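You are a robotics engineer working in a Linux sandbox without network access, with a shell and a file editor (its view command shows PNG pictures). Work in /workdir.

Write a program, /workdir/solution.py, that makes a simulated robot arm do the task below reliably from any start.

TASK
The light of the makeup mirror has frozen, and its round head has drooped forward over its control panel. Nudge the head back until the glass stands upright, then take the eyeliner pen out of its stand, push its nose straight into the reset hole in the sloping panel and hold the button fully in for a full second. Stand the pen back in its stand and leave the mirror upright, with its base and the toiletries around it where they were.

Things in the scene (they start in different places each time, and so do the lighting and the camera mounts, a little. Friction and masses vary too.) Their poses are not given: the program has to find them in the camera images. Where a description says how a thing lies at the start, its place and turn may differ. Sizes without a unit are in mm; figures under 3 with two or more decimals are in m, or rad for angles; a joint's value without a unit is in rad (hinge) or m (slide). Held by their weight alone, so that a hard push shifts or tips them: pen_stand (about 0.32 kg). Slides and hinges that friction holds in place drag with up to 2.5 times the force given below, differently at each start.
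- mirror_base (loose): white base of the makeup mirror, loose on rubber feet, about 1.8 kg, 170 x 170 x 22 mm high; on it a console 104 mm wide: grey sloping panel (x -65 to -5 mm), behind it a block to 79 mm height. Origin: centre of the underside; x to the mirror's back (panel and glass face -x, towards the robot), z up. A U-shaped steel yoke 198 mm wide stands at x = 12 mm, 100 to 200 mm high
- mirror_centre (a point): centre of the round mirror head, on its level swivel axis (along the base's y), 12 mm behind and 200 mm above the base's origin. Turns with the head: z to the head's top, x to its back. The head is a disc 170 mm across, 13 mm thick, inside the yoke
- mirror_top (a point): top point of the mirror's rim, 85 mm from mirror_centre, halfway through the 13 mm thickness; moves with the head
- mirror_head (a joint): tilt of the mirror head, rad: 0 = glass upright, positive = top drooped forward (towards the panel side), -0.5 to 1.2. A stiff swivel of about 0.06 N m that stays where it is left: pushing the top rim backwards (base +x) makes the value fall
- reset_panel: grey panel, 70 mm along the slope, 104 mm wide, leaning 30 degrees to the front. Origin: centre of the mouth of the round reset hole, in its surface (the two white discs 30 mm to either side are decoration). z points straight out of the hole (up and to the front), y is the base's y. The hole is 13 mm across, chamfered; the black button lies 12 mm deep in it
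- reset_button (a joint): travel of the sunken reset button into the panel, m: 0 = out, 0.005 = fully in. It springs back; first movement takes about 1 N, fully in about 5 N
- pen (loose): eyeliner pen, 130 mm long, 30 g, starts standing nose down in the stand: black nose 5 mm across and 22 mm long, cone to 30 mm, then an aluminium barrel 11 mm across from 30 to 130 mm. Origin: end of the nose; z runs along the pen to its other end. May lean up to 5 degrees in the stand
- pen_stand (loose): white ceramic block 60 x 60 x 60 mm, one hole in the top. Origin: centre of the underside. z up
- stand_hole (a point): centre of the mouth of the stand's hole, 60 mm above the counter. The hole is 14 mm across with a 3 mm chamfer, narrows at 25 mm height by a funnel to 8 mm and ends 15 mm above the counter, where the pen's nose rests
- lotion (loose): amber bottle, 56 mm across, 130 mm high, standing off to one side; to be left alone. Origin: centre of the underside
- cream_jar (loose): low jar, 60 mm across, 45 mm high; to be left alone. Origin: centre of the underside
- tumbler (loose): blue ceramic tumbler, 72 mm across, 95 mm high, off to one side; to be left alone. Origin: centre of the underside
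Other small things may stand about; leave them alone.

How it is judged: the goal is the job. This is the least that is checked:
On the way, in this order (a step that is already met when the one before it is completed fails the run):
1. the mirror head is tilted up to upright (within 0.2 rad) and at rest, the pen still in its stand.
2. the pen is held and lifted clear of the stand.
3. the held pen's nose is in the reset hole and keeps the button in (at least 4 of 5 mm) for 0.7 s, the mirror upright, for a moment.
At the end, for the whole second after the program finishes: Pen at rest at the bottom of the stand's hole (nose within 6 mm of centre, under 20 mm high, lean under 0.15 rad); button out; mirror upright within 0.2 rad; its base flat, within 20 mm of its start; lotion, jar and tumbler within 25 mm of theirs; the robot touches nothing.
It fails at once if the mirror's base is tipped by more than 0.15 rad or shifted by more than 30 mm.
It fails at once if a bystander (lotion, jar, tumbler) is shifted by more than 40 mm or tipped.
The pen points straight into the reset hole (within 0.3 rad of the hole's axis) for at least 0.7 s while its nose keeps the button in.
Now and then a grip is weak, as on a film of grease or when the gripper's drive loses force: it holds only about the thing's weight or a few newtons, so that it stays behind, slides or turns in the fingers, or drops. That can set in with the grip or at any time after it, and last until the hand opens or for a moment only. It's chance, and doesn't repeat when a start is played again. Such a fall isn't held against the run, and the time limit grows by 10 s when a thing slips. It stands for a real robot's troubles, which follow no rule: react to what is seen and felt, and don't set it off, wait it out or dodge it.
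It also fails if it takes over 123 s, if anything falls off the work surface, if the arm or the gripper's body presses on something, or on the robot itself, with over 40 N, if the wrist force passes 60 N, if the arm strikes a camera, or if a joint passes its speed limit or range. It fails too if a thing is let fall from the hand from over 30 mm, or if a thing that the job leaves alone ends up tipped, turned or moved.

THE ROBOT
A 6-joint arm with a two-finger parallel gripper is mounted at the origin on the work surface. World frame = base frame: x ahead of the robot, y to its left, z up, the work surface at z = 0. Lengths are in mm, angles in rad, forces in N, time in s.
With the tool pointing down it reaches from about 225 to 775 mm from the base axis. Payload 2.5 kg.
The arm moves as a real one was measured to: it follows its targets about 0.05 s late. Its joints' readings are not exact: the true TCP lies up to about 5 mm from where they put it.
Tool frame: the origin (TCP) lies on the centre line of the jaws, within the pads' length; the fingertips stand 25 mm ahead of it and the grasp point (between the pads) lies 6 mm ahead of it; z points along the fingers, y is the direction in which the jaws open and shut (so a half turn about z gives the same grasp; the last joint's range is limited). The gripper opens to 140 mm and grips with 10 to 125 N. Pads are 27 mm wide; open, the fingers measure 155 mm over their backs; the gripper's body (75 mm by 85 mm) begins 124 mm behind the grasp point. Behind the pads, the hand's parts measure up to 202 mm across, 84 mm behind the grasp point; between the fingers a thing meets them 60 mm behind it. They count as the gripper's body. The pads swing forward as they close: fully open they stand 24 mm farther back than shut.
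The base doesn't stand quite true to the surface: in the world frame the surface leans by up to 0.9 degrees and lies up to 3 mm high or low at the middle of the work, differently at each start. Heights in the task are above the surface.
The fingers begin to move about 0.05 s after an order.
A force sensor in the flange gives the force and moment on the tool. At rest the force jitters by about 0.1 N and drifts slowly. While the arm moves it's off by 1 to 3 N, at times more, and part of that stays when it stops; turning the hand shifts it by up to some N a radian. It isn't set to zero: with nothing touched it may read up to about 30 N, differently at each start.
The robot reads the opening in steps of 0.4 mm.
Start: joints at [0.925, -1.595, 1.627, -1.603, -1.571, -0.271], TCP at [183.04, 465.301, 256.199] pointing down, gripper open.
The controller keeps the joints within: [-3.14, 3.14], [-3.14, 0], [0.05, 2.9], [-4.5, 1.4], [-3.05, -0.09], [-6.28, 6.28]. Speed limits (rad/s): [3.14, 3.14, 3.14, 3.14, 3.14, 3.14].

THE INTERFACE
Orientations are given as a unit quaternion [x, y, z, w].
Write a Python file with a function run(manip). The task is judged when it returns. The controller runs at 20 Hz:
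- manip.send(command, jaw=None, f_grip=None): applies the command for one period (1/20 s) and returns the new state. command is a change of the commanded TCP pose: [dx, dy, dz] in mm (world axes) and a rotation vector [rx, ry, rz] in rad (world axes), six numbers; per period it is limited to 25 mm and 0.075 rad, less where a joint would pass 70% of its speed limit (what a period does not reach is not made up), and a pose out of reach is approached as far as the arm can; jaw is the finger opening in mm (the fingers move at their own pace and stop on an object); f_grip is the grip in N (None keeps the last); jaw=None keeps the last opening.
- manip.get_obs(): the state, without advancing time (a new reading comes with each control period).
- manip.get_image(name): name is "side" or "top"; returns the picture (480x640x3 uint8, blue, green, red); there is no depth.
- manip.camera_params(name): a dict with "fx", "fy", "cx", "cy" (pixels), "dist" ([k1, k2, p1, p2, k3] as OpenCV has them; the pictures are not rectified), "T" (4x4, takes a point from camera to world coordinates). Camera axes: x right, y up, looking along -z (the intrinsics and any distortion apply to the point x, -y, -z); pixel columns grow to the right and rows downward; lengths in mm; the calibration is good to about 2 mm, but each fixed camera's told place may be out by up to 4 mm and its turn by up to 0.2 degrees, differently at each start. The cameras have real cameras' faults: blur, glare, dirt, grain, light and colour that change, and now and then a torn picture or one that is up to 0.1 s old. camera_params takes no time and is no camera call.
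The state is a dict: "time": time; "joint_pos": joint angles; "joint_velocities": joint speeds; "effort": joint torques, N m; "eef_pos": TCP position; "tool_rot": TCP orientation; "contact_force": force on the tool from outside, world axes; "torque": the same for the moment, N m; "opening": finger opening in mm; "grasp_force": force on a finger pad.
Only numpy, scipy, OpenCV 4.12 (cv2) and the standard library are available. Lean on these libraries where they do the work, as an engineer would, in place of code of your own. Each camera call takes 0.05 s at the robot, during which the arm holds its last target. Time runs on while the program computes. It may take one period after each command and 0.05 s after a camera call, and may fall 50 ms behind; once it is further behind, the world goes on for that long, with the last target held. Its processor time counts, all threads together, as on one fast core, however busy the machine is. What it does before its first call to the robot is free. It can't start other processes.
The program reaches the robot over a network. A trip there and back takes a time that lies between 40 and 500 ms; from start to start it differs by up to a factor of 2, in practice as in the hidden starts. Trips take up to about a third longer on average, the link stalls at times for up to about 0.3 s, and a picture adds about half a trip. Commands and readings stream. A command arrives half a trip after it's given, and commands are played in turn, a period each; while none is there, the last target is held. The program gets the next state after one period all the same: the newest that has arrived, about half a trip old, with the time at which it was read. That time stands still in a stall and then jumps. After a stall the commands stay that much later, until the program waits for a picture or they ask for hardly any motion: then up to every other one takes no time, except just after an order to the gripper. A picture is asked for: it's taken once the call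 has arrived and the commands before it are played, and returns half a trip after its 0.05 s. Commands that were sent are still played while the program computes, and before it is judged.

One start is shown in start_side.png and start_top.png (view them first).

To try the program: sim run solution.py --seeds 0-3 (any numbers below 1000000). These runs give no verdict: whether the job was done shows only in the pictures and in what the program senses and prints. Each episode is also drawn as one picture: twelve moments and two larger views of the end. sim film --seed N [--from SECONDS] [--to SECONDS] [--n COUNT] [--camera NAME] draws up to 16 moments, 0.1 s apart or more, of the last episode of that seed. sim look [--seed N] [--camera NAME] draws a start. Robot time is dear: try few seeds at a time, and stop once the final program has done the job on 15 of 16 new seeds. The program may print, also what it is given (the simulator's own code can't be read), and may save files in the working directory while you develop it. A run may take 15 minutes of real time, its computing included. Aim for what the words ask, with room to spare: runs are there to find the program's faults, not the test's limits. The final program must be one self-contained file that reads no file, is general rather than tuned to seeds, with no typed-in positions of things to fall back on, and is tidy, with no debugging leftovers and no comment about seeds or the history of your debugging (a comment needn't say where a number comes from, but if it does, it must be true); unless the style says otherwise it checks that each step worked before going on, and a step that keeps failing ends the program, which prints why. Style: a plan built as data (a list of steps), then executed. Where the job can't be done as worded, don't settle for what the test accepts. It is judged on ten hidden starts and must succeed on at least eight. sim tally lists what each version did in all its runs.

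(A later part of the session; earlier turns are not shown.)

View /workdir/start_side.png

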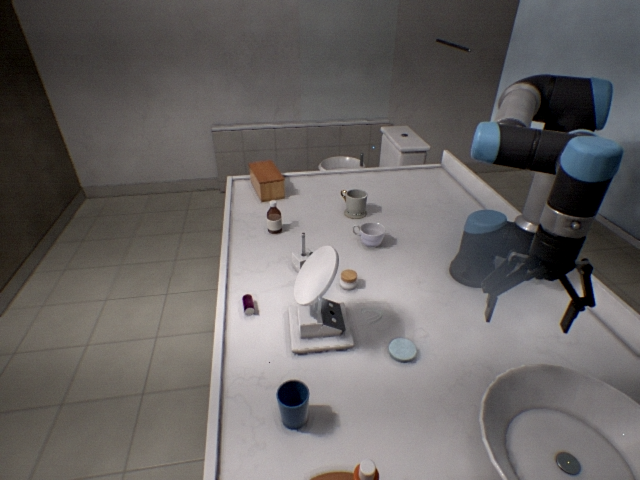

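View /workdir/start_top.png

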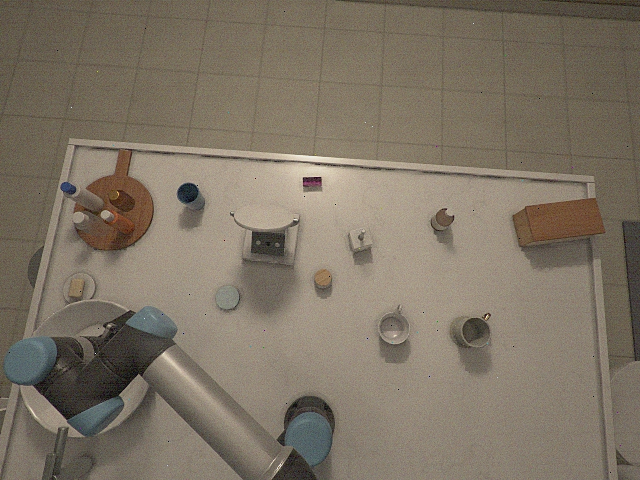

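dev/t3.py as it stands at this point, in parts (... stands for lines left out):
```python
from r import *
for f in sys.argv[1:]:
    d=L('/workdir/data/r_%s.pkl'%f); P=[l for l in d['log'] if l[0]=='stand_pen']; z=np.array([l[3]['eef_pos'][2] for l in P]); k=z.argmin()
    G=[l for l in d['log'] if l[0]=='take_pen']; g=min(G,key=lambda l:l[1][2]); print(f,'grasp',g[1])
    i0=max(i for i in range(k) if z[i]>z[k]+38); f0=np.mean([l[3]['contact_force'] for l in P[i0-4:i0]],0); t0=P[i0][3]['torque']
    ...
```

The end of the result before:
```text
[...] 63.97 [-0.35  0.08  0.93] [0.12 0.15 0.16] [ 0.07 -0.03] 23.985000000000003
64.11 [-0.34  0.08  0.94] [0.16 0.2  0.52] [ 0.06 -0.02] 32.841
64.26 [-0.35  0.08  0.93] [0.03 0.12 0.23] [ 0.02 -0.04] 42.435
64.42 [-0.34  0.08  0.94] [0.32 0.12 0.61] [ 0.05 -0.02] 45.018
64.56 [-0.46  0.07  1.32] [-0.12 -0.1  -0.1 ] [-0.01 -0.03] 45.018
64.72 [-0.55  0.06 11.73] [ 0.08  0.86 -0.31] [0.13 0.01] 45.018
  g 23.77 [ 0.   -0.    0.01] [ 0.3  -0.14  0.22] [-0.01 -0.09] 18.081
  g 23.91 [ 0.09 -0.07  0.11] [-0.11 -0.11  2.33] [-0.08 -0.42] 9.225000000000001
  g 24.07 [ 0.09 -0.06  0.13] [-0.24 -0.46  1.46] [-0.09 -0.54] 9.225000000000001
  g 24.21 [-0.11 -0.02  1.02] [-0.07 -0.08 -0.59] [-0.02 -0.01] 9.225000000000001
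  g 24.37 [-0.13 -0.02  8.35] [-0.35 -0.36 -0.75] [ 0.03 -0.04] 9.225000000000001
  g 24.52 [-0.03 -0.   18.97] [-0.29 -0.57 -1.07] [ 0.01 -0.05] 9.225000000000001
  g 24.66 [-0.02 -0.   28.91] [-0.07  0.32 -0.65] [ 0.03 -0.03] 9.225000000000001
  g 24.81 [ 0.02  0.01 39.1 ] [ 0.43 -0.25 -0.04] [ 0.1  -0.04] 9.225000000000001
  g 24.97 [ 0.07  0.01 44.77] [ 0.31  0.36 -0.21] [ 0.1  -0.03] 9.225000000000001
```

```bash
cd /workdir; cat > dev/ed.py <<'E'
s=open('/workdir/solution.py').read()
def rep(a,b):
    global s
    assert s.count(a)==1,(s.count(a),a)
    s=s.replace(a,b)
def between(a,b,new):
    global s
    i=s.index(a); j=s.index(b,i); s=s[:i]+new+s[j:]
def save(): open('/workdir/solution.py','w').write(s)
E
cd dev; python3 - <<'E'
from ed import *
rep('self.forces = deque([self.obs["contact_force"]], 6)','self.loads = deque([np.r_[self.obs["contact_force"], self.obs["torque"]]], 6)')
rep('self.forces.append(self.obs["contact_force"])','self.loads.append(np.r_[self.obs["contact_force"], self.obs["torque"]])')
rep('''    def force(self, samples=6):
        return np.mean(list(self.forces)[-samples:], 0)
''','''    def tare(self):
        self.zero = np.mean(self.loads, 0)

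    def load(self, samples=2):
        """Force and moment on the tool since the last tare."""
        return np.split(np.mean(list(self.loads)[-samples:], 0) - self.zero, 2)
''')
rep("        self.pos, self.rot = self.measured()\n\n    def measured","        self.pos, self.rot = self.measured()\n        self.tare()\n\n    def measured")
between("    def feel(","    def set_jaw",'''    def feel(self, direction, way, limit, lead):
        """Advance by up to `way`; True as soon as the resistance passes `limit`.

        The command is never more than `lead` ahead of the last reading, which bounds the force of
        a hard contact however slow the link is. A push from the side, which the moment shows far
        more finely than the force does, halts the advance while the hand gives way to it.
        """
        start, given = self.pos, 0.
        for _ in range(int((way / lead + 5) * RATE)):
            force, moment = self.load()
            resistance = -force @ direction
            if resistance > limit:
                return True
            reached, sent = (self.measured()[0] - start) @ direction, (self.pos - start) @ direction
            if reached > way - .5:
                break
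            step = direction * np.clip(min(reached + lead, way) - sent, 0, lead / 7)
            sideways = np.cross(moment, direction) * 1000 / FLANGE_TO_NOSE
            if np.linalg.norm(sideways) > .3 + .5 * max(resistance, 0) and given < 5 and self.holds_pen():
                step, given = .1 * unit(sideways), given + .1
            self.tick(self.pos + step)
        return False

''')
rep("PEN_OPENING =","FLANGE_TO_NOSE = 320.\nPEN_OPENING =")
rep("        zero = arm.force()\n        for phase","        arm.tare()\n        for phase")
rep("np.linalg.norm(arm.force(2) - zero) > 12","np.linalg.norm(arm.load()[0]) > 12")
rep("        zero, bottom = arm.force(), BUTTON_DEPTH + BUTTON_TRAVEL\n","        arm.tare()\n        bottom = BUTTON_DEPTH + BUTTON_TRAVEL\n")
rep("bottom + 4, zero, limit","bottom + 4, limit")
rep("(zero - arm.force(3)) @ inward < 7.","-arm.load(3)[0] @ inward < 7.")
rep("depth()), zero, limit","depth()), limit")
rep("arm.follow([(pos + 70 * Z, rot), (pos, rot)], jaw=0., f_grip=GRIP)","arm.follow([(np.r_[pos[:2], OVER_MIRROR], pointing_down(self.yaw)), (pos, rot)], jaw=0., f_grip=GRIP)")
rep('''            raise Slipped("the pen lies badly in the fingers")
''','''            raise Slipped("the pen lies badly in the fingers")
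        # Where the pen stood when it was gripped tells the stand's hole better than the pictures do.
        nose, middle = self.grip.world([self.hold.nose, self.hold.nose - STAND_HOLE_DEPTH / 2 * self.hold.axis])
        mouth = np.r_[middle[:2], nose[2] + STAND_HOLE_DEPTH]
        if np.linalg.norm(mouth - self.mouth) < 8:
            self.mouth = mouth
''')
rep("self.hold, self.pen_lean = Hold(0., 0., PEN_REACH), np.zeros(3)","self.grip, self.hold, self.pen_lean = Frame(grip, rot), Hold(0., 0., PEN_REACH), np.zeros(3)")
rep("self.pen_lean, self.hold, self.mouth = np.zeros(3), None, None","self.pen_lean, self.grip, self.hold, self.mouth = np.zeros(3), None, None, None\n        self.last_stop = np.inf")
between("        zero = arm.force()\n        touched = (arm.feel(-Z","    def check_scene",'''        arm.tare()

        def above_floor():
            return self.nose()[2] - mouth[2] + STAND_HOLE_DEPTH

        arm.feel(-Z, above_floor() - 12, limit=4., lead=3.5)
        for _ in range(4):      # a knock on the funnel passes; the floor keeps pushing back
            if not arm.feel(-Z, max(1., above_floor() + 6), limit=4., lead=1.8):
                break
            arm.wait(.5)
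            if arm.load()[0][2] > 4:
                break
        stop, earlier = above_floor(), self.last_stop
        self.last_stop = stop
        if stop > 12 or (stop > 5 and abs(stop - earlier) > 2):
            arm.move(*self.hold.tool_pose(mouth + 50 * Z, rot), speed=60.)
            raise Failure(f"the pen stopped {stop:.0f} mm above the bottom of the stand")
        arm.move(arm.measured()[0] + .5 * Z, speed=20.)
        arm.set_jaw(OPEN)
        arm.move(arm.pos + 70 * Z, speed=200.)

''')
rep('''        def depth():
            pos, tool = arm.measured()
            return (pos + tool @ self.hold.nose - hole) @ inward
''','''        def depth():
            return (self.nose() - hole) @ inward
''')
rep("    def look(self, name):",'''    def nose(self):
        """Where the end of the held pen's nose was at the last reading."""
        return Frame(*self.arm.measured()).world(self.hold.nose)

    def look(self, name):''')
save()
E
cd ..; python3 - <<'E'
s=open('dev/tail.py').read()
s=s.replace("def feel(self,direction,way,zero,limit,lead)","def feel(self,direction,way,limit,lead)").replace("_feel(self,direction,way,zero,limit,lead)","_feel(self,direction,way,limit,lead)").replace("(self.force(1)-zero)@self.rot,'side',((self.pos-p)@self.rot)[:2]","self.load(1)[0]@self.rot,'side',(self.pos-p)-((self.pos-p)@direction)*direction")
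open('dev/tail.py','w').write(s)
E
cat > dev/drop0.py <<'E'
# forced drop, then pictures from the start pose
def _drop(job):
    a=job.arm; m=job.mirror; rs=np.random.RandomState(int(abs(m.origin[1])*10)); y=m.local(a.pos)[1]*rs.uniform(.3,.9)
    a.move(*job.hold.tool_pose(m.world([-120,y,110]),pointing_down(job.yaw,rs.uniform(0,.5)))); a.wait(.5,jaw=20.); a.wait(1)
    job.fly(*_home); job.look('top'); job.look('side')
def _sethome(job):
    global _home; _home=job.arm.pos,job.arm.rot
PLAN=[Step('home',_sethome)]+PLAN[:5]+[Step('drop',_drop)]
E
dev/mk.sh 0; sim run dev/dbg.py --seeds 6 | grep -v -e 'find_panel ' -e drawn;  dev/mk.sh 0 dev/drop0.py; sim run dev/dbg.py --seeds 8-10 | grep -v -e 'find_panel '
```

```text
seed 6: ran (63.06 s, 1.93 s of it while the program computed)
  peaks (forces smoothed over 0.04 s; joint_speed as a share of its limit): {'wrist_N': 12.25, 'joint_speed': 0.49}
  printed:
             find_stand [ 616.97 -165.98   60.  ]
             measure_tilt 0.580000000000001
      1.3 s  find the mirror and the stand: done
             find_fingers [array([-0.83,  0.61, -0.12]), 0.953]
             find_fingers [array([-0.57,  0.39, -0.39]), 0.994]
      7.8 s  register the cameras: done
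             find_panel_from_side [567.26 155.97  61.83]
             measure_tilt 0.03000000000000047
     16.8 s  nudge the head upright: done
             find_standing_pen [array([ 615.45, -166.29,   61.22]), array([ 0.07, -0.01, -0.  ]), 0.687]
     16.8 s  find the pen: done
             find_fingers [array([ 2.39, -0.04, -0.34]), 0.982]
     26.1 s  take the pen: done
             find_fingers [array([-3.14,  1.65, -0.88]), 0.977]
             find_held_pen [array([ -0.53,  -0.02, 101.56]), 0.973]
     29.2 s  aim the pen: done
             feel True way 28.0 got 24.0 F(tool) [-0.58 -0.02 -3.21] side [0. 0. 0.]
             feel True way 5.0 got 0.5 F(tool) [-1.72  0.28 -8.77] side [ 0. -0.  0.]
     40.9 s  hold the reset button in: done
             find_fingers [array([ 3.33, -0.54,  0.35]), 0.983]
             find_held_pen [array([  0.17,  -0.03, 101.5 ]), 0.981]
             feel False way 41.9 got 41.7 F(tool) [ 0.24 -0.51  0.14] side [0. 0. 0.]
             feel True way 18.3 got 12.1 F(tool) [-0.83 -0.29 -5.54] side [ 0.07 -0.07  0.  ]
     57.2 s  stand the pen in its stand: done
             find_panel_from_side [564.97 156.53  64.3 ]
             measure_tilt 4.440892098500626e-16
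             find_standing_pen [array([ 613.48, -165.82,   63.37]), array([ 0.02, -0.  , -0.  ]), 0.94]
     60.6 s  check the mirror and the pen: done
       mirror [600.97 156.9    3.29] 0.01 stand [ 614.15 -165.89   63.36]
       saved /workdir/data/r_8420.pkl
1 run
seed 8: ran (33.5 s, 1.12 s of it while the program computed)
  peaks (forces smoothed over 0.04 s; joint_speed as a share of its limit): {'wrist_N': 3.09, 'joint_speed': 0.57}
  printed:
      0.0 s  home: done
             find_stand [ 586.97 -195.36   60.  ]
             measure_tilt 0.5000000000000009
      1.2 s  find the mirror and the stand: done
             find_fingers [array([-0.39,  2.02,  0.47]), 0.931]
             find_fingers [array([-2.44, -1.45,  2.49]), 0.992]
      7.1 s  register the cameras: done
             find_panel_from_side [543.57 182.2   60.89]
             measure_tilt 4.440892098500626e-16
     15.8 s  nudge the head upright: done
             find_standing_pen [array([ 589.18, -197.52,   60.02]), array([-0.03,  0.  ,  0.  ]), 0.573]
     15.8 s  find the pen: done
             find_fingers [array([ 3.55, -0.96,  0.76]), 0.989]
     24.8 s  take the pen: done
     31.2 s  drop: done
       mirror [576.34 191.33  -0.13] 0.25 stand [ 585.9  -197.12   59.91]
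       saved /workdir/data/r_95275.pkl
seed 9: ran (35.63 s, 1.13 s of it while the program computed)
  peaks (forces smoothed over 0.04 s; joint_speed as a share of its limit): {'wrist_N': 7.27, 'joint_speed': 0.55}
  printed:
      0.0 s  home: done
             find_stand [648.69 148.19  60.  ]
             measure_tilt 0.6900000000000011
      1.2 s  find the mirror and the stand: done
             find_fingers [array([6.04, 2.01, 0.48]), 0.944]
             find_fingers [array([ 6.  ,  1.91, -6.38]), 0.985]
      8.4 s  register the cameras: done
             find_panel_from_side [ 546.24 -189.04   61.39]
             measure_tilt -0.019999999999999574
     17.4 s  nudge the head upright: done
             find_standing_pen [array([645.22, 145.77,  60.98]), array([-0.05,  0.  ,  0.  ]), 0.984]
     17.4 s  find the pen: done
             find_fingers [array([-1.94,  1.39, -1.67]), 0.968]
     26.8 s  take the pen: done
     33.3 s  drop: done
       mirror [ 583.08 -187.92    2.67] 0.03 stand [646.23 145.65  62.53]
       saved /workdir/data/r_78825.pkl
seed 10: ran (42.06 s, 1.22 s of it while the program computed)
  peaks (forces smoothed over 0.04 s; joint_speed as a share of its limit): {'wrist_N': 4.14, 'joint_speed': 0.5}
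  printed:
      0.0 s  home: done
             find_stand [ 576.14 -147.29   60.  ]
             measure_tilt 0.5000000000000009
      1.3 s  find the mirror and the stand: done
             find_fingers [array([1.45, 2.1 , 0.35]), 0.966]
             find_fingers [array([-0.72,  2.49, -2.94]), 0.963]
      8.3 s  register the cameras: done
             find_panel_from_side [575.53 111.88  61.17]
             measure_tilt -0.009999999999999565
     17.4 s  nudge the head upright: done
             find_standing_pen [array([ 541.92, -144.94,   60.31]), array([ 0.22, -0.03, -0.  ]), 0.271]
             find_panel_from_side [575.53 112.01  61.3 ]
             measure_tilt -0.009999999999999565
     20.4 s  find the pen: the pen is not in its stand
             find_standing_pen [array([ 540.83, -144.8 ,   60.32]), array([ 0.24, -0.03, -0.  ]), 0.148]
             find_panel_from_side [575.54 112.02  61.29]
             measure_tilt -0.009999999999999565
     23.4 s  find the pen: the pen is not in its stand
             find_standing_pen [array([ 541.7 , -144.91,   60.3 ]), array([ 0.22, -0.03, -0.  ]), 0.349]
     23.4 s  find the pen: done
             find_fingers [array([ 3.43,  0.07, -0.7 ]), 0.988]
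     32.7 s  take the pen: done
     39.6 s  drop: done
       mirror [606.44  99.36   1.85] -0.38 stand [ 574.23 -149.15   61.85]
       saved /workdir/data/r_6603.pkl
seed 8 drawn, picture: /workdir/pics/film_25_8.png
seed 9 drawn, picture: /workdir/pics/film_25_9.png
seed 10 drawn, picture: /workdir/pics/film_25_10.png
3 run
```

```bash
cd /workdir; cat > dev/t4.py <<'E'
from r import *
T=[]
for f in ('95275','78825','6603'):
    d=L('/workdir/data/r_%s.pkl'%f); row=[]
    for i,(x0,y0,w,h) in ((-2,(190,160,260,200)),(-1,(230,185,200,200))):
        g=view(d,(0,i,d['views'][i]['campos'])).grey[y0:y0+h,x0:x0+w]; b=view(d,(0,i+2,d['views'][i]['campos'])).grey[y0:y0+h,x0:x0+w]
        row+=[cv2.normalize(g,None,0,255,cv2.NORM_MINMAX),np.clip(np.log(g/b)*300+128,0,255)]
    T.append(cv2.resize(np.uint8(np.hstack(row)),None,fx=2,fy=2,interpolation=cv2.INTER_CUBIC))
sheet(T,1)
n,a,r=[c for c in d['calls'] if c[0]=='find_standing_pen'][-1]; v=view(d,a[0]); sheet([tile(v,a[1],40,6,a[1]+span(0,85,17)[:,None]*Z)],1,'b')
E
python3 dev/t4.py
```

View /workdir/pics/a.png

View /workdir/pics/b.png

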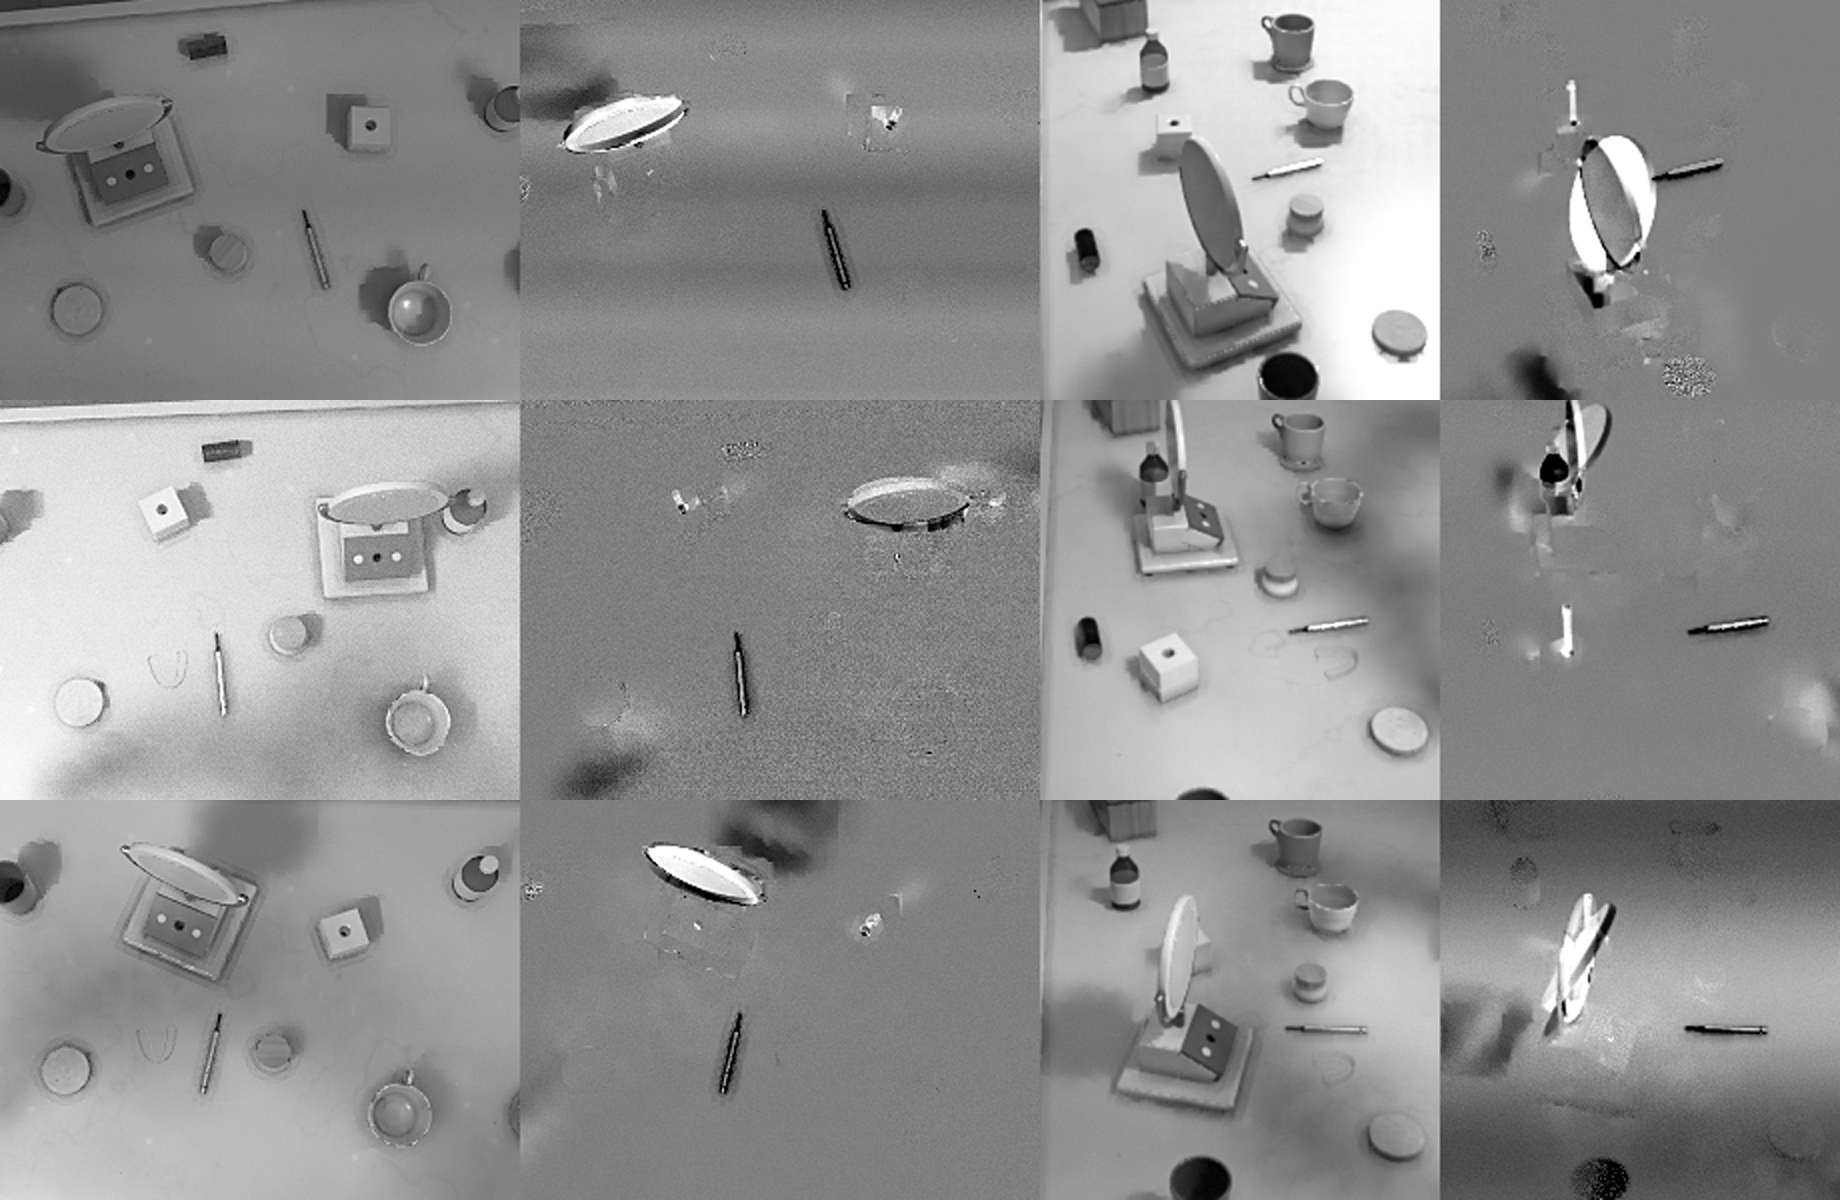

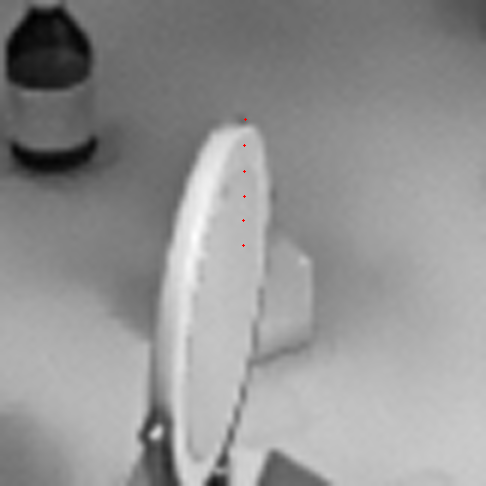

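```bash
cd /workdir/dev; python3 - <<'E'
from ed import *
import ed
rep('''    fit = optimize.minimize(lambda u: -score((start + u * step)[None])[0], np.zeros(n), method="Nelder-Mead",
                            options=dict(initial_simplex=np.vstack([np.zeros(n), np.eye(n)]), xatol=.03, fatol=1e-3))''',
'''    fit = optimize.minimize(lambda u: -score((start + u * step)[None])[0], np.zeros(n), method="Nelder-Mead",
                            bounds=[(-6, 6)] * n,
                            options=dict(initial_simplex=np.vstack([np.zeros(n), np.eye(n)]), xatol=.03, fatol=1e-3))''')
# frame class moves up
between("class Frame(","class Job","")
rep("def inside(",'''class Frame(namedtuple("Frame", "origin rot")):
    def world(self, points):
        return self.origin + np.asarray(points) @ self.rot.T

    def local(self, points):
        return (points - self.origin) @ self.rot


def inside(''')
between("def behind_head","def find_panel_from_side",'''def behind_head(points, camera, mirror, tilt, margin):
    """Which points the head or its yoke hides from a camera, or comes within `margin` of hiding."""
    points, eye = mirror.local(points) - SWIVEL, mirror.local(camera.pos) - SWIVEL
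    rays = unit(eye - points)
    nearest = -(points * rays).sum(-1, keepdims=True)
    passing = points[:, None] + np.maximum(nearest + span(-120, 120, 5), 0)[..., None] * rays[:, None]
    in_head = passing @ turn(-tilt * Y)
    head = ((abs(in_head[..., 0]) < HEAD_HALF_THICKNESS + margin)
            & (np.hypot(in_head[..., 1], in_head[..., 2]) < HEAD_RADIUS + margin))
    yoke = ((abs(passing[..., 0]) < 5 + margin) & (passing[..., 2] < 5 + margin)
            & (np.hypot(passing[..., 1], passing[..., 2]) < YOKE_RADIUS + margin))
    return (head | yoke).any(-1)


''')
rep('''    points = HOLE + uv @ [UPHILL, Y]
    seen = ~behind_head(points, mirror.local(side.camera.pos))''','''    points = mirror.world(HOLE + uv @ [UPHILL, Y])
    seen = ~behind_head(points, side.camera, mirror, 0., 3.)''')
rep("points, pattern = mirror.world(points[seen]),","points, pattern = points[seen],")
between("def find_standing_pen","def fit_stand",'''StandingPen = namedtuple("StandingPen", "foot lean quality share_seen")


def find_standing_pen(side, mouth, mirror, tilt):
    """The barrel as a dark upright stripe over `mouth`, or None where the mirror hides it."""
    heights = span(7, 79, 3)
    seen = ~behind_head(mouth + heights[:, None] * Z, side.camera, mirror, tilt, 13.)
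    if seen.mean() < .35:
        return None
    heights, level = heights[seen], side.camera.across(mouth)[0]

    def contrasts(lines):
        axis = mouth + heights[:, None] * Z + (lines[:, :1] + lines[:, 1:] * heights)[..., None] * level
        barrel = np.mean([side.at(axis + d * level) for d in (-3.5, 0, 3.5)], 0)
        return np.array([side.at(axis + d * level) - barrel for d in (-10, 10)])

    def score(lines):
        left, right = contrasts(lines) / 25
        return (np.tanh(left) + np.tanh(right) - .5 * abs(np.tanh(left - right))).mean(-1)

    line, _ = best_fit(score, combinations(span(-12, 12, 1.5), span(-.08, .08, .02)), [.7, .025])
    quality = np.tanh(contrasts(line[None]).min(0) / 6).mean()
    return StandingPen(mouth + line[0] * level, line[1] * level, quality, seen.mean())


''')
rep("def find_stand(top, side, mirror):","def find_stand(top, side, mirror, tilt):")
rep('''        stripe = find_standing_pen(side, mouth, span(15, 79, 4))[2]
        found.append((min(darkness, 3) / 3 * square ** 2 * (.2 + max(stripe, 0)), mouth))''',
'''        pen = find_standing_pen(side, mouth, mirror, tilt)
        stripe = .5 if pen is None else max(pen.quality, 0)
        found.append((min(darkness, 3) / 3 * square ** 3 * (.2 + stripe), mouth))''')
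rep("if quality < .05:","if quality < .03:")
between("class Hold(","# ---------------------------------------------------------------- the arm",'''class Hold(namedtuple("Hold", "nose lean")):
    """The pen in the tool's frame: the end of its nose, and its angle from z towards x between the pads."""

    @property
    def axis(self):
        return turn(self.lean * Y) @ Z

    @property
    def reach(self):
        return self.nose @ self.axis

    @property
    def pivot(self):
        """The point of the pen's axis that is nearest to the TCP."""
        return self.nose - self.reach * self.axis

    def tool_pose(self, nose, rot):
        """Tool pose that puts the nose at `nose`, the pen pointing along the z of `rot`."""
        rot = rot @ turn(-self.lean * Y)
        return nose - rot @ self.nose, rot


def find_held_pen(side, tool, expected):
    """How the pen lies in the fingers, having perhaps slid or turned, and the quality of the match."""
    to_eye = unit(side.camera.pos - tool.world(expected.nose))
    sideways = np.cross(Y, expected.axis)

    def place(shifts):
        """Rows of (offset, lean, reach) as the pen's nose and axis in the tool's frame."""
        axis = np.outer(np.sin(shifts[:, 1]), X) + np.outer(np.cos(shifts[:, 1]), Z)
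        return expected.pivot + shifts[:, :1] * sideways + shifts[:, 2:] * axis, axis

    def sample(shifts, model):
        nose, axis = place(shifts)
        axis = axis @ tool.rot.T
        return side.at(tool.world(nose)[:, None] + model @ np.stack([-axis, unit(np.cross(axis, to_eye))], 1))

    def rough(shifts):
        model = combinations(span(-9, 43, 4), span(-9, 9, 3))
        nose, barrel = pen_profile(*model.T)
        return correlation(sample(shifts, model), -nose - .3 * barrel)

    candidates = combinations(span(-15, 15, 2.5), expected.lean + span(-.6, .6, .03), span(68, 152, 4))
    shift, _ = best_fit(rough, candidates, [1, .01, 1])
    model = combinations(span(-9, max(40, shift[2] - 42), 1.5), span(-10, 10, 1.25))
    basis = np.linalg.qr(np.c_[np.ones(len(model)), model, np.transpose(pen_profile(*model.T))])[0]
    background, shapes = basis[:, :3], basis[:, 3:]

    def fine(shifts):
        """Share of the picture explained by a nose and a barrel, each of any brightness."""
        grey = sample(shifts, model)
        grey = grey - grey @ background @ background.T
        return np.linalg.norm(grey @ shapes, axis=1) / (np.linalg.norm(grey, axis=1) + 1e-6)

    shift, quality = best_fit(fine, shift, [1, .01, 1])
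    return Hold(place(shift[None])[0][0], shift[1]), quality


def find_lying_pen(views, earlier_views, mirror):
    """Nose and heading of a pen on the counter that was not there in the earlier views, or None."""
    step, half = 2., 38
    plan = grid(span(200, 800, step), span(-450, 450, step), [mirror.origin[2] + BARREL_RADIUS])[:, :, 0]
    darkened = np.zeros(plan.shape[:2], np.float32)
    for view, earlier in zip(views, earlier_views):
        change = np.log((earlier.at(plan) + 10) / (view.at(plan) + 10))
        change = np.tanh((change - cv2.GaussianBlur(change, (0, 0), 12)) / .15)
        to_head = mirror.world(SWIVEL) - view.camera.pos
        darkened += change * (np.linalg.norm(np.cross(to_head, unit(plan - view.camera.pos)), axis=-1) > HEAD_RADIUS + 8)
    patch, found = grid(*[span(-half, half, 1) * step] * 2), []
    for angle in np.radians(span(0, 355, 5)):
        forward, across = np.moveaxis(patch @ turn(angle * Z)[:2, :2], -1, 0)
        along = PEN_LENGTH / 2 - forward
        nose, barrel = pen_profile(along, across)
        near = (abs(across) < 13) & (abs(forward) < PEN_LENGTH / 2 + 9)
        kernel = 2 * nose + barrel * inside(along - PEN_LENGTH)
        kernel = (kernel - kernel[near].mean()) * near
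        match = cv2.filter2D(darkened, -1, np.float32(kernel / kernel.clip(0).sum()))
        _, quality, _, (column, row) = cv2.minMaxLoc(match)
        found.append((quality, plan[row, column], angle))
    quality, middle, angle = max(found, key=lambda f: f[0])
    return (middle + PEN_LENGTH / 2 * heading(angle), angle) if quality > .45 else None


''')
rep("PEN_LENGTH, STAND_HEIGHT, STAND_HOLE_DEPTH = 130., 60., 45.","PEN_LENGTH, BARREL_RADIUS = 130., 5.5\nSTAND_HEIGHT, STAND_HOLE_DEPTH = 60., 45.")
rep("[2.5, 5.5])","[2.5, BARREL_RADIUS])")
rep("def feel(self, direction, way, limit, lead):","def feel(self, direction, way, limit, lead, centring=False):")
rep('''a hard contact however slow the link is. A push from the side, which the moment shows far
        more finely than the force does, halts the advance while the hand gives way to it.''','''a hard contact however slow the link is. When `centring`, a push on the pen from the side,
        which the moment shows far more finely than the force, halts the advance while the hand yields.''')
rep("if np.linalg.norm(sideways) > .3 + .5 * max(resistance, 0) and given < 5 and self.holds_pen():","if centring and given < 6 and np.linalg.norm(sideways) > .3 + max(resistance - .7, 0):")
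rep("def follow(self, poses, speed=350., **hand):","def follow(self, poses, speed=350., turn_speed=.9, **hand):")
rep("/ TURN_SPEED)","/ turn_speed)")
rep("TURN_SPEED = .9             # rad/s of the tool\n","")
rep('''speed=350., **hand):
        self.follow([(pos, self.rot if rot is None else rot)], speed, **hand)
''','''**options):
        self.follow([(pos, self.rot if rot is None else rot)], **options)

    def nearest(self, rot):
        """Of the two orientations that give the same grasp, the one nearer to the present one."""
        return rot if rot[:, 1] @ self.rot[:, 1] > 0 else rot @ turn(np.pi * Z)
''')
i=ed.s.index("class Job:")
ed.s=ed.s[:i]+'''class Job:
    """What is known about the scene, and the steps that act on it."""

    def __init__(self, manip):
        self.manip, self.arm = manip, Arm(manip)
        self.home = self.arm.pos, self.arm.rot
        self.cameras = {name: Camera(manip.camera_params(name)) for name in ("top", "side")}
        self.first_views, self.bare = {}, {}            # the first and the latest views clear of the hand
        self.bad_spots = []                             # places where a look at the hand failed
        self.hole_sightings, self.stand_sightings = {}, {}
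        self.yaw, self.tilt, self.push_bias = 0., 0., 0.
        self.mouth, self.pen_lean = None, np.zeros(3)   # the stand's hole as the hand finds it; the pen in it
        self.grip, self.hold, self.lying = None, None, None
        self.misses, self.last_stop = 0, np.inf

    # What is known

    @property
    def mirror(self):
        rot = turn(self.yaw * Z)
        return Frame(triangulate(self.hole_sightings.values(), HOLE[2], .25) - rot @ HOLE, rot)

    @property
    def stand(self):
        return triangulate(self.stand_sightings.values(), self.mirror.origin[2] + STAND_HEIGHT, 3.)

    def nose(self):
        """Where the end of the held pen's nose was at the last reading."""
        return Frame(*self.arm.measured()).world(self.hold.nose)

    def facing(self, tilt=0.):
        """Tool orientation square to the mirror."""
        return self.arm.nearest(pointing_down(self.yaw, tilt))

    # Looking

    def look(self, name):
        self.arm.wait(.2)
        return View(self.cameras[name], [self.manip.get_image(name) for _ in range(3)])

    def look_round(self):
        self.bare = {name: self.look(name) for name in self.cameras}
        return self.bare["top"], self.bare["side"]

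    def clearest(self, spots, ideal, cameras):
        """The spot near `ideal` that the cameras see past the mirror and against a plain background."""
        hidden = behind_head(spots, self.cameras["side"], self.mirror, self.tilt, 30.)
        costs = hidden + np.linalg.norm(spots - ideal, axis=1) / 800
        costs += [sum(self.bare[name].clutter(spot) for name in cameras) for spot in spots]
        for bad in self.bad_spots:
            costs += np.linalg.norm(spots - bad, axis=1) < 45
        return spots[costs.argmin()]

    def register(self, name, spot):
        """Shift a camera so that it sees the fingertips where the robot reports them; returns the view."""
        view = self.look(name)
        shift, quality = find_fingers(view, self.arm.pos, self.arm.rot, self.manip.get_obs()["opening"])
        if quality < .75:
            self.bad_spots.append(spot)
            raise Failure(f"the {name} camera does not see the fingertips")
        view.camera.pos = view.camera.pos - shift
        return view

    def inspect_pen(self, spots, ideal, rot):
        """Show the pen to the side camera and measure how it lies in the hand."""
        spot = self.clearest(spots, ideal, ["side"])
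        self.carry(spot, rot)
        hold, quality = find_held_pen(self.register("side", spot), Frame(self.arm.pos, self.arm.rot), self.hold)
        self.check_grip()
        if quality < .7:
            self.bad_spots.append(spot)
            raise Failure("the pen is not to be seen in the hand")
        self.hold = hold

    def stand_back(self):
        """Withdraw the empty hand towards the robot and take a fresh look at the mirror."""
        self.fly(300 * unit(self.mirror.origin * [1, 1, 0]) + OVER_MIRROR * Z, self.facing())
        top, side = self.look_round()
        hole = find_panel_from_side(side, self.mirror)
        if hole is not None:
            self.hole_sightings["side"] = side.camera.sighting(hole)
        self.tilt = measure_tilt((top, side), self.mirror)

    def sight_standing_pen(self):
        """Note where the side camera sees the pen in its stand; None if the mirror is in the way."""
        side = self.bare["side"]
        pen = find_standing_pen(side, self.stand, self.mirror, self.tilt)
        if pen is not None and pen.quality > PEN_SEEN and pen.share_seen > .7:
            self.stand_sightings["side"], self.pen_lean = side.camera.sighting(pen.foot, (1.5, 0.)), pen.lean
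        return pen

    # Moving

    def fly(self, pos, rot, **hand):
        """Move the hand up, across above the mirror, and down."""
        arm = self.arm
        arm.follow([(np.r_[arm.pos[:2], OVER_MIRROR], arm.rot), (np.r_[pos[:2], OVER_MIRROR], rot), (pos, rot)], **hand)

    def carry(self, nose, rot):
        """Bring the pen's nose to a place, passing in front of the mirror if it lies in between."""
        mirror = self.mirror
        start, goal = mirror.local(Frame(self.arm.pos, self.arm.rot).world(self.hold.nose)), mirror.local(nose)
        way = []
        if abs(start[1] - goal[1]) > 100:
            way = [[min(x, LANE + 30), y, OVER_TOILETRIES] for x, y, _ in (start, goal)]
            way.append([*goal[:2], max(goal[2], OVER_TOILETRIES)])
        self.arm.follow([self.hold.tool_pose(point, rot) for point in mirror.world(way + [goal])], speed=300.)
        self.check_grip()

    def check_grip(self):
        self.arm.settle()
        if not self.arm.holds_pen():
            self.hold = None
            raise Lost("the pen is not in the hand")

    def touch_counter(self, point, rot, tip):
        """Lower a point of the fingers (`tip`, in the tool's frame) onto the counter, and ease off."""
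        arm = self.arm
        arm.move(point + 10 * Z - rot @ tip, rot, speed=200.)
        arm.settle()
        arm.tare()
        if not arm.feel(-Z, 22., limit=4., lead=2.):
            raise Failure("the fingers do not find the counter")
        arm.move(arm.measured()[0] + 1.5 * Z, speed=20.)

    # The steps

    def survey(self):
        top, side = self.look_round()
        self.first_views = self.bare
        hole, self.yaw = find_panel(top)
        self.hole_sightings = {"top": top.camera.sighting(hole)}
        self.tilt = measure_tilt([top], self.mirror)
        self.stand_sightings = {"top": top.camera.sighting(find_stand(top, side, self.mirror, self.tilt))}

    def register_cameras(self):
        arm, mirror = self.arm, self.mirror
        spots = mirror.world(combinations([LANE, LANE + 25], span(-150, 150, 25), [170., 200.]))
        spot, rot = self.clearest(spots, mirror.world(HOLE), self.cameras), pointing_down(self.yaw, np.radians(35))
        pos = spot - FINGERTIP * rot[:, 2]
        arm.follow([(np.r_[pos[:2], OVER_MIRROR], pointing_down(self.yaw)), (pos, rot)], jaw=0., f_grip=GRIP)
        arm.settle()
        for name in self.cameras:
            self.register(name, spot)
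        self.tilt = max(self.tilt, .75)                 # the first sweep starts well ahead of the rim

    def nudge_head(self):
        """Sweep the side of the shut fingers along the arc of the top rim, then stand back and look."""
        arm, mirror = self.arm, self.mirror
        side = np.sign(self.tilt)
        away = -side * mirror.rot[:, 0]

        def against_rim(tilt):
            ahead = HEAD_RADIUS * np.sin(tilt) + side * (HEAD_HALF_THICKNESS * np.cos(tilt) + PAD_HALF_WIDTH)
            return mirror.world(SWIVEL - (ahead + self.push_bias) * X + HEAD_RADIUS * np.cos(tilt) * Z)

        first, rot = self.tilt + side * .25, self.facing()
        start = against_rim(first) + 15 * away
        if side > 0 and mirror.local(arm.pos)[0] < LANE + 30:
            arm.follow([(mirror.world([LANE, 0, mirror.local(start)[2]]), rot), (start, rot)], jaw=0.)
        else:
            self.fly(start, rot, jaw=0.)
        arm.move(against_rim(first), speed=100.)
        arm.tare()
        for phase in np.linspace(0, np.pi, int((1 + 2 * abs(first)) * RATE)):
            arm.tick(against_rim(first * (1 + np.cos(phase)) / 2))
            if np.linalg.norm(arm.load()[0]) > 12:
                break
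        arm.wait(.2)
        arm.move(arm.pos + 20 * away, speed=100.)
        self.stand_back()
        if abs(self.tilt) > UPRIGHT:
            self.push_bias -= .7 * HEAD_RADIUS * np.clip(self.tilt, -.1, .1) * (self.tilt * side > 0)
            raise Failure(f"the head is tilted by {self.tilt:.2f} rad")

    def take_pen(self):
        arm, rot = self.arm, self.facing()
        height = PEN_REACH - STAND_HOLE_DEPTH
        if self.mouth is None:
            self.sight_standing_pen()
            spot = self.clearest(self.stand + combinations(span(-40, 40, 20), [0.], span(110, 170, 20)),
                                 self.stand, ["side"])
            self.fly(spot + FINGERTIP * Z, rot, jaw=OPEN)
            arm.settle()
            self.register("side", spot)
            self.mouth = self.stand
        grip = self.mouth + height * (Z + rot[:, 0] * (self.pen_lean @ rot[:, 0]))
        if np.linalg.norm((arm.pos - grip)[:2]) > 80:
            self.fly(grip + 75 * Z, rot, jaw=OPEN)
        arm.follow([(grip + 75 * Z, rot), (grip, rot)], speed=120., jaw=OPEN)
        arm.settle()
        arm.set_jaw(0.)
        if not arm.holds_pen():
            arm.set_jaw(OPEN)
            self.mouth = None
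            raise Lost("the fingers closed on nothing")
        self.grip, self.hold = Frame(grip, rot), Hold(PEN_REACH * Z, 0.)
        self.pen_lean, self.misses = np.zeros(3), 0
        arm.move(grip + STAND_HOLE_DEPTH * Z, speed=70.)
        arm.move(grip + (STAND_HOLE_DEPTH + 75) * Z, speed=200.)
        self.check_grip()

    def aim_pen(self):
        mirror, before = self.mirror, self.hold
        if np.linalg.norm(self.nose() - mirror.world(HOLE)) < 40:
            self.back_from_panel()
        spots = mirror.world(combinations(span(-140, -80, 20), span(-40, 80, 20), span(120, 180, 30)))
        self.inspect_pen(spots, mirror.world(HOLE), self.facing(SLOPE))
        hold = self.hold
        if np.linalg.norm(hold.nose - before.nose) > 2.5:
            self.misses = 0
        # Unless it has slipped, the pen as it was gripped shows the stand's hole better than the pictures do.
        nose, middle = self.grip.world([hold.nose, hold.nose - STAND_HOLE_DEPTH / 2 * hold.axis])
        mouth = np.r_[middle[:2], nose[2] + STAND_HOLE_DEPTH]
        if np.abs(mouth - self.mouth).max() < 8:
            self.mouth = mouth
        if abs(hold.pivot[0]) > 11 or abs(hold.lean) > .17 or abs(hold.reach - PEN_REACH) > 15:
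            raise Slipped("the pen lies badly in the fingers")

    def back_from_panel(self):
        self.arm.move(self.arm.pos + 70 * self.mirror.rot @ OUT_OF_HOLE)

    def press_button(self):
        arm, mirror, rot = self.arm, self.mirror, self.facing(SLOPE)
        hole, inward = mirror.world(HOLE), -mirror.rot @ OUT_OF_HOLE
        aim = hole + mirror.rot @ (SEARCH[self.misses % len(SEARCH)] @ [UPHILL, Y])
        standoff, bottom = 7., BUTTON_DEPTH + BUTTON_TRAVEL

        def depth():
            return (self.nose() - hole) @ inward

        way_in = [standoff] if depth() > -40 else [40., standoff]
        arm.follow([self.hold.tool_pose(aim - distance * inward, rot) for distance in way_in], speed=120.)
        self.check_grip()
        arm.tare()
        try:
            if arm.feel(inward, standoff + bottom + 4, limit=3., lead=1.6, centring=True) and depth() < BUTTON_DEPTH - 5:
                self.misses += 1
                raise Missed("the nose met the panel beside the hole")
            held_since = None
            for _ in range(5 * RATE):
                if -arm.load(3)[0] @ inward < BUTTON_IN:
                    held_since = None
                    if depth() > bottom + 6 or not arm.feel(inward, bottom + 7 - depth(), BUTTON_IN + 1, lead=.7):
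                        break
                held_since = held_since or arm.obs["time"]
                if arm.obs["time"] - held_since >= HOLD_TIME:
                    return
                arm.tick()
            raise Slipped("the pen gave way before the button was held in")
        finally:
            arm.move(arm.pos - (max(depth(), 0.) + standoff + 2) * inward, speed=40.)

    def stand_pen(self):
        arm, mouth = self.arm, self.stand if self.mouth is None else self.mouth
        if np.linalg.norm(self.nose() - self.mirror.world(HOLE)) < 40:
            self.back_from_panel()
        rot = self.facing()
        self.inspect_pen(mouth + combinations(span(-60, 30, 30), [0.], span(60, 120, 30)), mouth, rot)
        arm.follow([self.hold.tool_pose(mouth + height * Z, rot) for height in (50., 9.)], speed=120.)
        self.check_grip()
        arm.tare()

        def above_floor():
            return self.nose()[2] - mouth[2] + STAND_HOLE_DEPTH

        arm.feel(-Z, above_floor() - 12, limit=4., lead=3.5, centring=True)
        for _ in range(4):      # a knock on the funnel passes; the floor keeps pushing back
            if arm.load()[0][2] < 4 and not arm.feel(-Z, max(1., above_floor() + 6), limit=4., lead=1.8, centring=True):
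                break
            arm.wait(.5)
            if arm.load()[0][2] > 4:
                break
        stop, earlier = above_floor(), self.last_stop
        self.last_stop = stop
        if stop > 12 or (stop > 5 and abs(stop - earlier) > 2):
            arm.move(*self.hold.tool_pose(mouth + 50 * Z, rot), speed=60.)
            raise Failure(f"the pen stopped {stop:.0f} mm above the bottom of the stand")
        arm.move(arm.measured()[0] + .5 * Z, speed=20.)
        arm.set_jaw(OPEN)
        arm.move(arm.pos + 80 * Z, speed=200.)
        self.hold = None

    def check_scene(self):
        self.stand_back()
        if abs(self.tilt) > 1.5 * UPRIGHT:
            raise Tilted(f"the head is tilted by {self.tilt:.2f} rad")
        pen = self.sight_standing_pen()
        if pen is None or pen.share_seen < .7:
            print("The mirror hides the stand from the side camera: the pen's seat was checked by touch only.")
        elif pen.quality < PEN_SEEN or np.linalg.norm(pen.lean) > .13:
            raise Lost("the pen is not standing properly in its stand")

    def search_for_pen(self):
        """With the arm out of sight, look for the pen on the counter; failing that it is taken to be in its stand."""
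        self.arm.set_jaw(OPEN)
        self.hold = None
        self.fly(self.home[0], self.arm.nearest(self.home[1]))
        self.lying = find_lying_pen(self.look_round(), self.first_views.values(), self.mirror)
        if self.lying is None:
            pen = self.sight_standing_pen()
            if pen is not None and pen.share_seen > .7 and pen.quality < PEN_SEEN:
                raise Failure("the pen is neither in its stand nor flat on the counter")

    def lay_out_pen(self):
        """Move the fallen pen to where there is room to grip it at a slant, its nose along the lane."""
        arm, mirror, top = self.arm, self.mirror, self.bare["top"]
        nose, angle = self.lying
        grip = nose - FALLEN_GRIP * heading(angle) - BARREL_RADIUS * Z
        x, y, _ = np.abs(mirror.local(grip) - SWIVEL[0] * X)
        if (x < 115 and y < 150) or np.linalg.norm(grip[:2]) < 240:
            raise Failure("the pen lies where the fingers cannot get at it")

        def cost(place):
            point, forward = place[0], heading(place[1])
            wrist = point - 245 * forward
            return (sum(top.clutter(point + d * forward) * (1 if d > -60 else .3) for d in span(-160, 100, 43))
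                    + 3 * (min(np.linalg.norm(point[:2]), np.linalg.norm(wrist[:2])) < 320)
                    + 3 * (np.linalg.norm((point + 30 * forward - self.stand)[:2]) < 140)
                    + abs(np.angle(np.exp(1j * (place[1] - angle)))) / 20 + np.linalg.norm(point - grip) / 1500)

        point, new_angle = min(((point, self.yaw + side * np.pi / 2) for side in (-1, 1) for point
                                in mirror.world(combinations(span(-210, -150, 30), span(-250, 250, 25), [0.]))), key=cost)
        rot = arm.nearest(pointing_down(angle))
        self.fly(grip + (FINGERTIP + 40) * Z, rot, jaw=NARROW)
        self.touch_counter(grip, rot, FINGERTIP * Z)
        arm.set_jaw(0.)
        arm.move(arm.pos + OVER_TOILETRIES * Z)
        self.check_grip()
        rot = turn((new_angle - angle) * Z) @ rot
        arm.move(np.r_[point[:2], arm.pos[2]], rot, turn_speed=SPIN)
        self.check_grip()
        self.touch_counter(point, rot, FINGERTIP * Z)
        arm.set_jaw(NARROW)
        self.lying = arm.pos + (BARREL_RADIUS - FINGERTIP - 3) * Z + FALLEN_GRIP * heading(new_angle), new_angle

    def lift_laid_pen(self):
        """Grip the pen at 45 degrees, so that with the hand leaning the other way it hangs nose down."""
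        arm, (nose, angle) = self.arm, self.lying
        upright, rot = arm.rot, arm.nearest(pointing_down(angle, np.pi / 4))
        side = np.sign(rot[:, 0] @ heading(angle))
        corner = np.array([-side * PAD_HALF_WIDTH, 0, FINGERTIP])
        self.touch_counter(nose - FALLEN_GRIP * heading(angle) - BARREL_RADIUS * Z, rot, corner)
        arm.set_jaw(0.)
        self.hold = Hold(corner + (FALLEN_GRIP * heading(angle) + 4 * Z) @ rot, side * np.pi / 4)
        arm.move(arm.pos + 100 * Z)
        arm.move(arm.pos + 110 * Z, upright)
        arm.move(arm.pos, pointing_down(self.yaw + np.pi * (side > 0)), turn_speed=SPIN)
        self.check_grip()
        self.lying = None


# ---------------------------------------------------------------- the plan

Step = namedtuple("Step", "name action tries needed", defaults=(3, lambda job: True))

SURVEY = Step("find the mirror and the stand", Job.survey)
REGISTER = Step("register the cameras to the hand", Job.register_cameras)
NUDGE = Step("nudge the head upright", Job.nudge_head, 4)
TAKE = Step("take the pen from its stand", Job.take_pen, 4, lambda job: job.hold is None)
AIM = Step("aim the pen", Job.aim_pen, 4, lambda job: job.misses < 2)
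PRESS = Step("hold the reset button in", Job.press_button, len(SEARCH) + 2)
STAND = Step("stand the pen in its stand", Job.stand_pen, 4, lambda job: job.hold is not None)
CHECK = Step("check the mirror and the pen", Job.check_scene)
FIND = Step("look for the lost pen", Job.search_for_pen, 2)
LAY = Step("lay the fallen pen in the clear", Job.lay_out_pen, 3, lambda job: job.lying is not None)
LIFT = Step("lift the fallen pen nose down", Job.lift_laid_pen, 3, lambda job: job.lying is not None)

PLAN = [SURVEY, REGISTER, NUDGE, TAKE, AIM, PRESS, STAND, CHECK]

# The steps that go before a new try, by the step that failed and the kind of failure.
REMEDIES = {
    (TAKE, Lost): [FIND, LAY, LIFT, STAND],
    (AIM, Lost): [FIND, LAY, LIFT, STAND, TAKE],
    (AIM, Slipped): [STAND, TAKE],
    (PRESS, Missed): [AIM],
    (PRESS, Slipped): [STAND, TAKE, AIM],
    (PRESS, Lost): [FIND, LAY, LIFT, STAND, TAKE, AIM],
    (STAND, Lost): [FIND, LAY, LIFT, TAKE],
    (CHECK, Lost): [FIND, LAY, LIFT, TAKE, STAND],
    (CHECK, Tilted): [NUDGE],
    (LAY, Lost): [FIND],
    (LIFT, Lost): [FIND, LAY],
}


def run(manip):
    job, queue, failures = Job(manip), deque(PLAN), Counter()
    while queue:
        step = queue.popleft()
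        if not step.needed(job):
            continue
        try:
            step.action(job)
            print(f"{job.arm.obs['time']:5.1f} s  {step.name}: done")
        except Failure as failure:
            print(f"{job.arm.obs['time']:5.1f} s  {step.name}: {failure}")
            failures[step] += 1
            if failures[step] >= step.tries:
                print(f"Giving up: could not {step.name}, because {failure}.")
                return
            queue.extendleft(reversed([*REMEDIES.get((step, type(failure)), []), step]))
'''
rep('''class Lost(Failure):
    """The pen is not in the hand."""
''','''class Lost(Failure):
    """The pen is not where it should be."""


class Missed(Failure):
    """The nose did not go into the reset hole."""


class Tilted(Failure):
    """The head is no longer upright."""
''')
rep("GRIP, OPEN = 60., 45.\n","FALLEN_GRIP = 92.           # how far from its nose a fallen pen is gripped\nGRIP = 60.\nOPEN, NARROW = 45., 30.     # finger openings around the standing and the lying pen\nSPIN = 1.4                  # rad/s of the hand about its own axis\n")
rep('''HOLD_TIME = 1.3             # s with the button against its stop
''','''BUTTON_IN = 7.              # more than the button's spring gives: the button is against its stop
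HOLD_TIME = 1.3             # s
PEN_SEEN = .3               # least quality of the stripe that counts as a standing pen

# Where to try for the reset hole, as (uphill, sideways) from its estimated centre.
SEARCH = np.array([(0, 0), (0, -5.5), (0, 5.5), (-4.8, -2.8), (4.8, 2.8), (4.8, -2.8), (-4.8, 2.8)])
''')
save()
E
cd ..; python3 - <<'E'
s=open('dev/tail.py').read()
a=s.index('_seen={}'); b=s.index('_feel=Arm.feel')
s=s[:a]+'''_seen={}
def _retag(s):
    if s.name not in _seen: _seen[s.name]=s._replace(action=_tagged(s.action))
    return _seen[s.name]
'''+s[b:]
s=s.replace("PLAN=[_retag(s) for s in PLAN]","PLAN=[_retag(s) for s in PLAN]; REMEDIES={(_retag(k[0]),k[1]):[_retag(x) for x in v] for k,v in REMEDIES.items()}")
s=s.replace("def feel(self,direction,way,limit,lead)","def feel(self,direction,way,limit,lead,**k)").replace("_feel(self,direction,way,limit,lead)","_feel(self,direction,way,limit,lead,**k)")
s=s.replace("find_held_pen'.split()","find_held_pen find_lying_pen'.split()").replace("    return a\ndef _wrap","    if isinstance(a,type({}.values())): return _plain(list(a))\n    return a\ndef _wrap")
s=s.replace("_plain(r) if not isinstance(r,tuple) else [np.round(x,3) for x in _plain(r)])","_show(_plain(r)))").replace("def _wrap(","def _show(r): return ' '.join(_show(x) for x in r) if isinstance(r,tuple) else str(r if r is None else np.round(np.float64(r),3))\ndef _wrap(")
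s=s.replace("rot=pointing_down(job.yaw,SLOPE)","rot=job.facing(SLOPE)")
open('dev/tail.py','w').write(s)
E
cat > dev/t5.py <<'E'
from r import *
import solution as S, inspect
from v import load
src=inspect.getsource(S.find_lying_pen).replace("return (middle + PEN","print('   q %.2f opposite %.2f'%(quality,found[(int(round(angle/np.radians(5)))+36)%72][0]),end=' '); return (middle + PEN"); exec(src,S.__dict__)
for f in ('95275','78825','6603','8420','66782','60920'):
    d=L('/workdir/data/r_%s.pkl'%f); last={v['name']:v['campos'] for v in d['views']}
    g=lambda i:view(d,(0,i,last[d['views'][i]['name']])); t=time.time()
    print(f,S.find_lying_pen([g(-2),g(-1)],[g(0),g(1)],Frame(*d['mirror'])),round(time.time()-t,1))
src=inspect.getsource(S.find_stand).replace("    quality, mouth = max","    print([(round(q,3),m[:2].round()) for q,m in sorted(found,key=lambda f:-f[0])[:3]]); quality, mouth = max"); exec(src,S.__dict__)
for k in range(12):
    d=load(k); top,side=[View(Camera(d['cam'][n]),d['img'][n][:3]) for n in('top','side')]
    h,yaw=find_panel(top); M=Frame(h-turn(yaw*Z)@HOLE,turn(yaw*Z)); S.find_stand(top,side,M,measure_tilt([top],M))
E
python3 dev/t5.py
```

```text
   q 1.07 opposite 1.03 95275 (array([472.75, -80.33,   5.37]), 0.08726646259971647) 3.7
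   q 1.26 opposite 1.23 78825 (array([451.  ,  72.  ,   8.17]), 0.0) 3.3
   q 1.38 opposite 1.34 6603 (array([444.79,  45.18,   7.35]), 6.021385919380437) 2.9
   q 1.05 opposite 0.99 8420 (array([771.29,  -2.01,   8.79]), 4.886921905584122) 3.2
   q 0.90 opposite 0.85 66782 (array([283.96, -87.96,   5.7 ]), 5.497787143782138) 3.1
   q 0.83 opposite 0.82 60920 (array([ 210.04, -156.04,    8.81]), 2.356194490192345) 3.8
[(0.247, array([ 657., -133.])), (0.008, array([335., 248.])), (0.007, array([ 298., -258.]))]
[(0.319, array([557., 218.])), (0.009, array([406., -43.])), (0.008, array([794., 393.]))]
[(0.286, array([528., 163.])), (0.078, array([804.,  51.])), (0.029, array([802.,  29.]))]
[(0.33, array([ 663., -127.])), (0.061, array([806., -43.])), (0.059, array([804., -69.]))]
[(0.434, array([567., 186.])), (0.036, array([800.,  72.])), (0.026, array([ 662., -380.]))]
[(0.443, array([ 626., -123.])), (0.058, array([798., 210.])), (0.014, array([796., 289.]))]
[(0.383, array([ 617., -166.])), (0.094, array([801., 133.])), (0.069, array([802.,  97.]))]
[(0.201, array([630., 212.])), (0.015, array([798., -78.])), (0.012, array([ 798., -359.]))]
[(0.22, array([ 587., -195.])), (0.046, array([803.,  44.])), (0.021, array([802., -26.]))]
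[(0.399, array([649., 148.])), (0.028, array([ 801., -362.])), (0.022, array([804., 280.]))]
[(0.388, array([ 576., -147.])), (0.028, array([801., 151.])), (0.02, array([801., 334.]))]
[(0.064, array([ 549., -185.])), (0.008, array([ 290., -260.])), (0.007, array([ 794., -318.]))]
```

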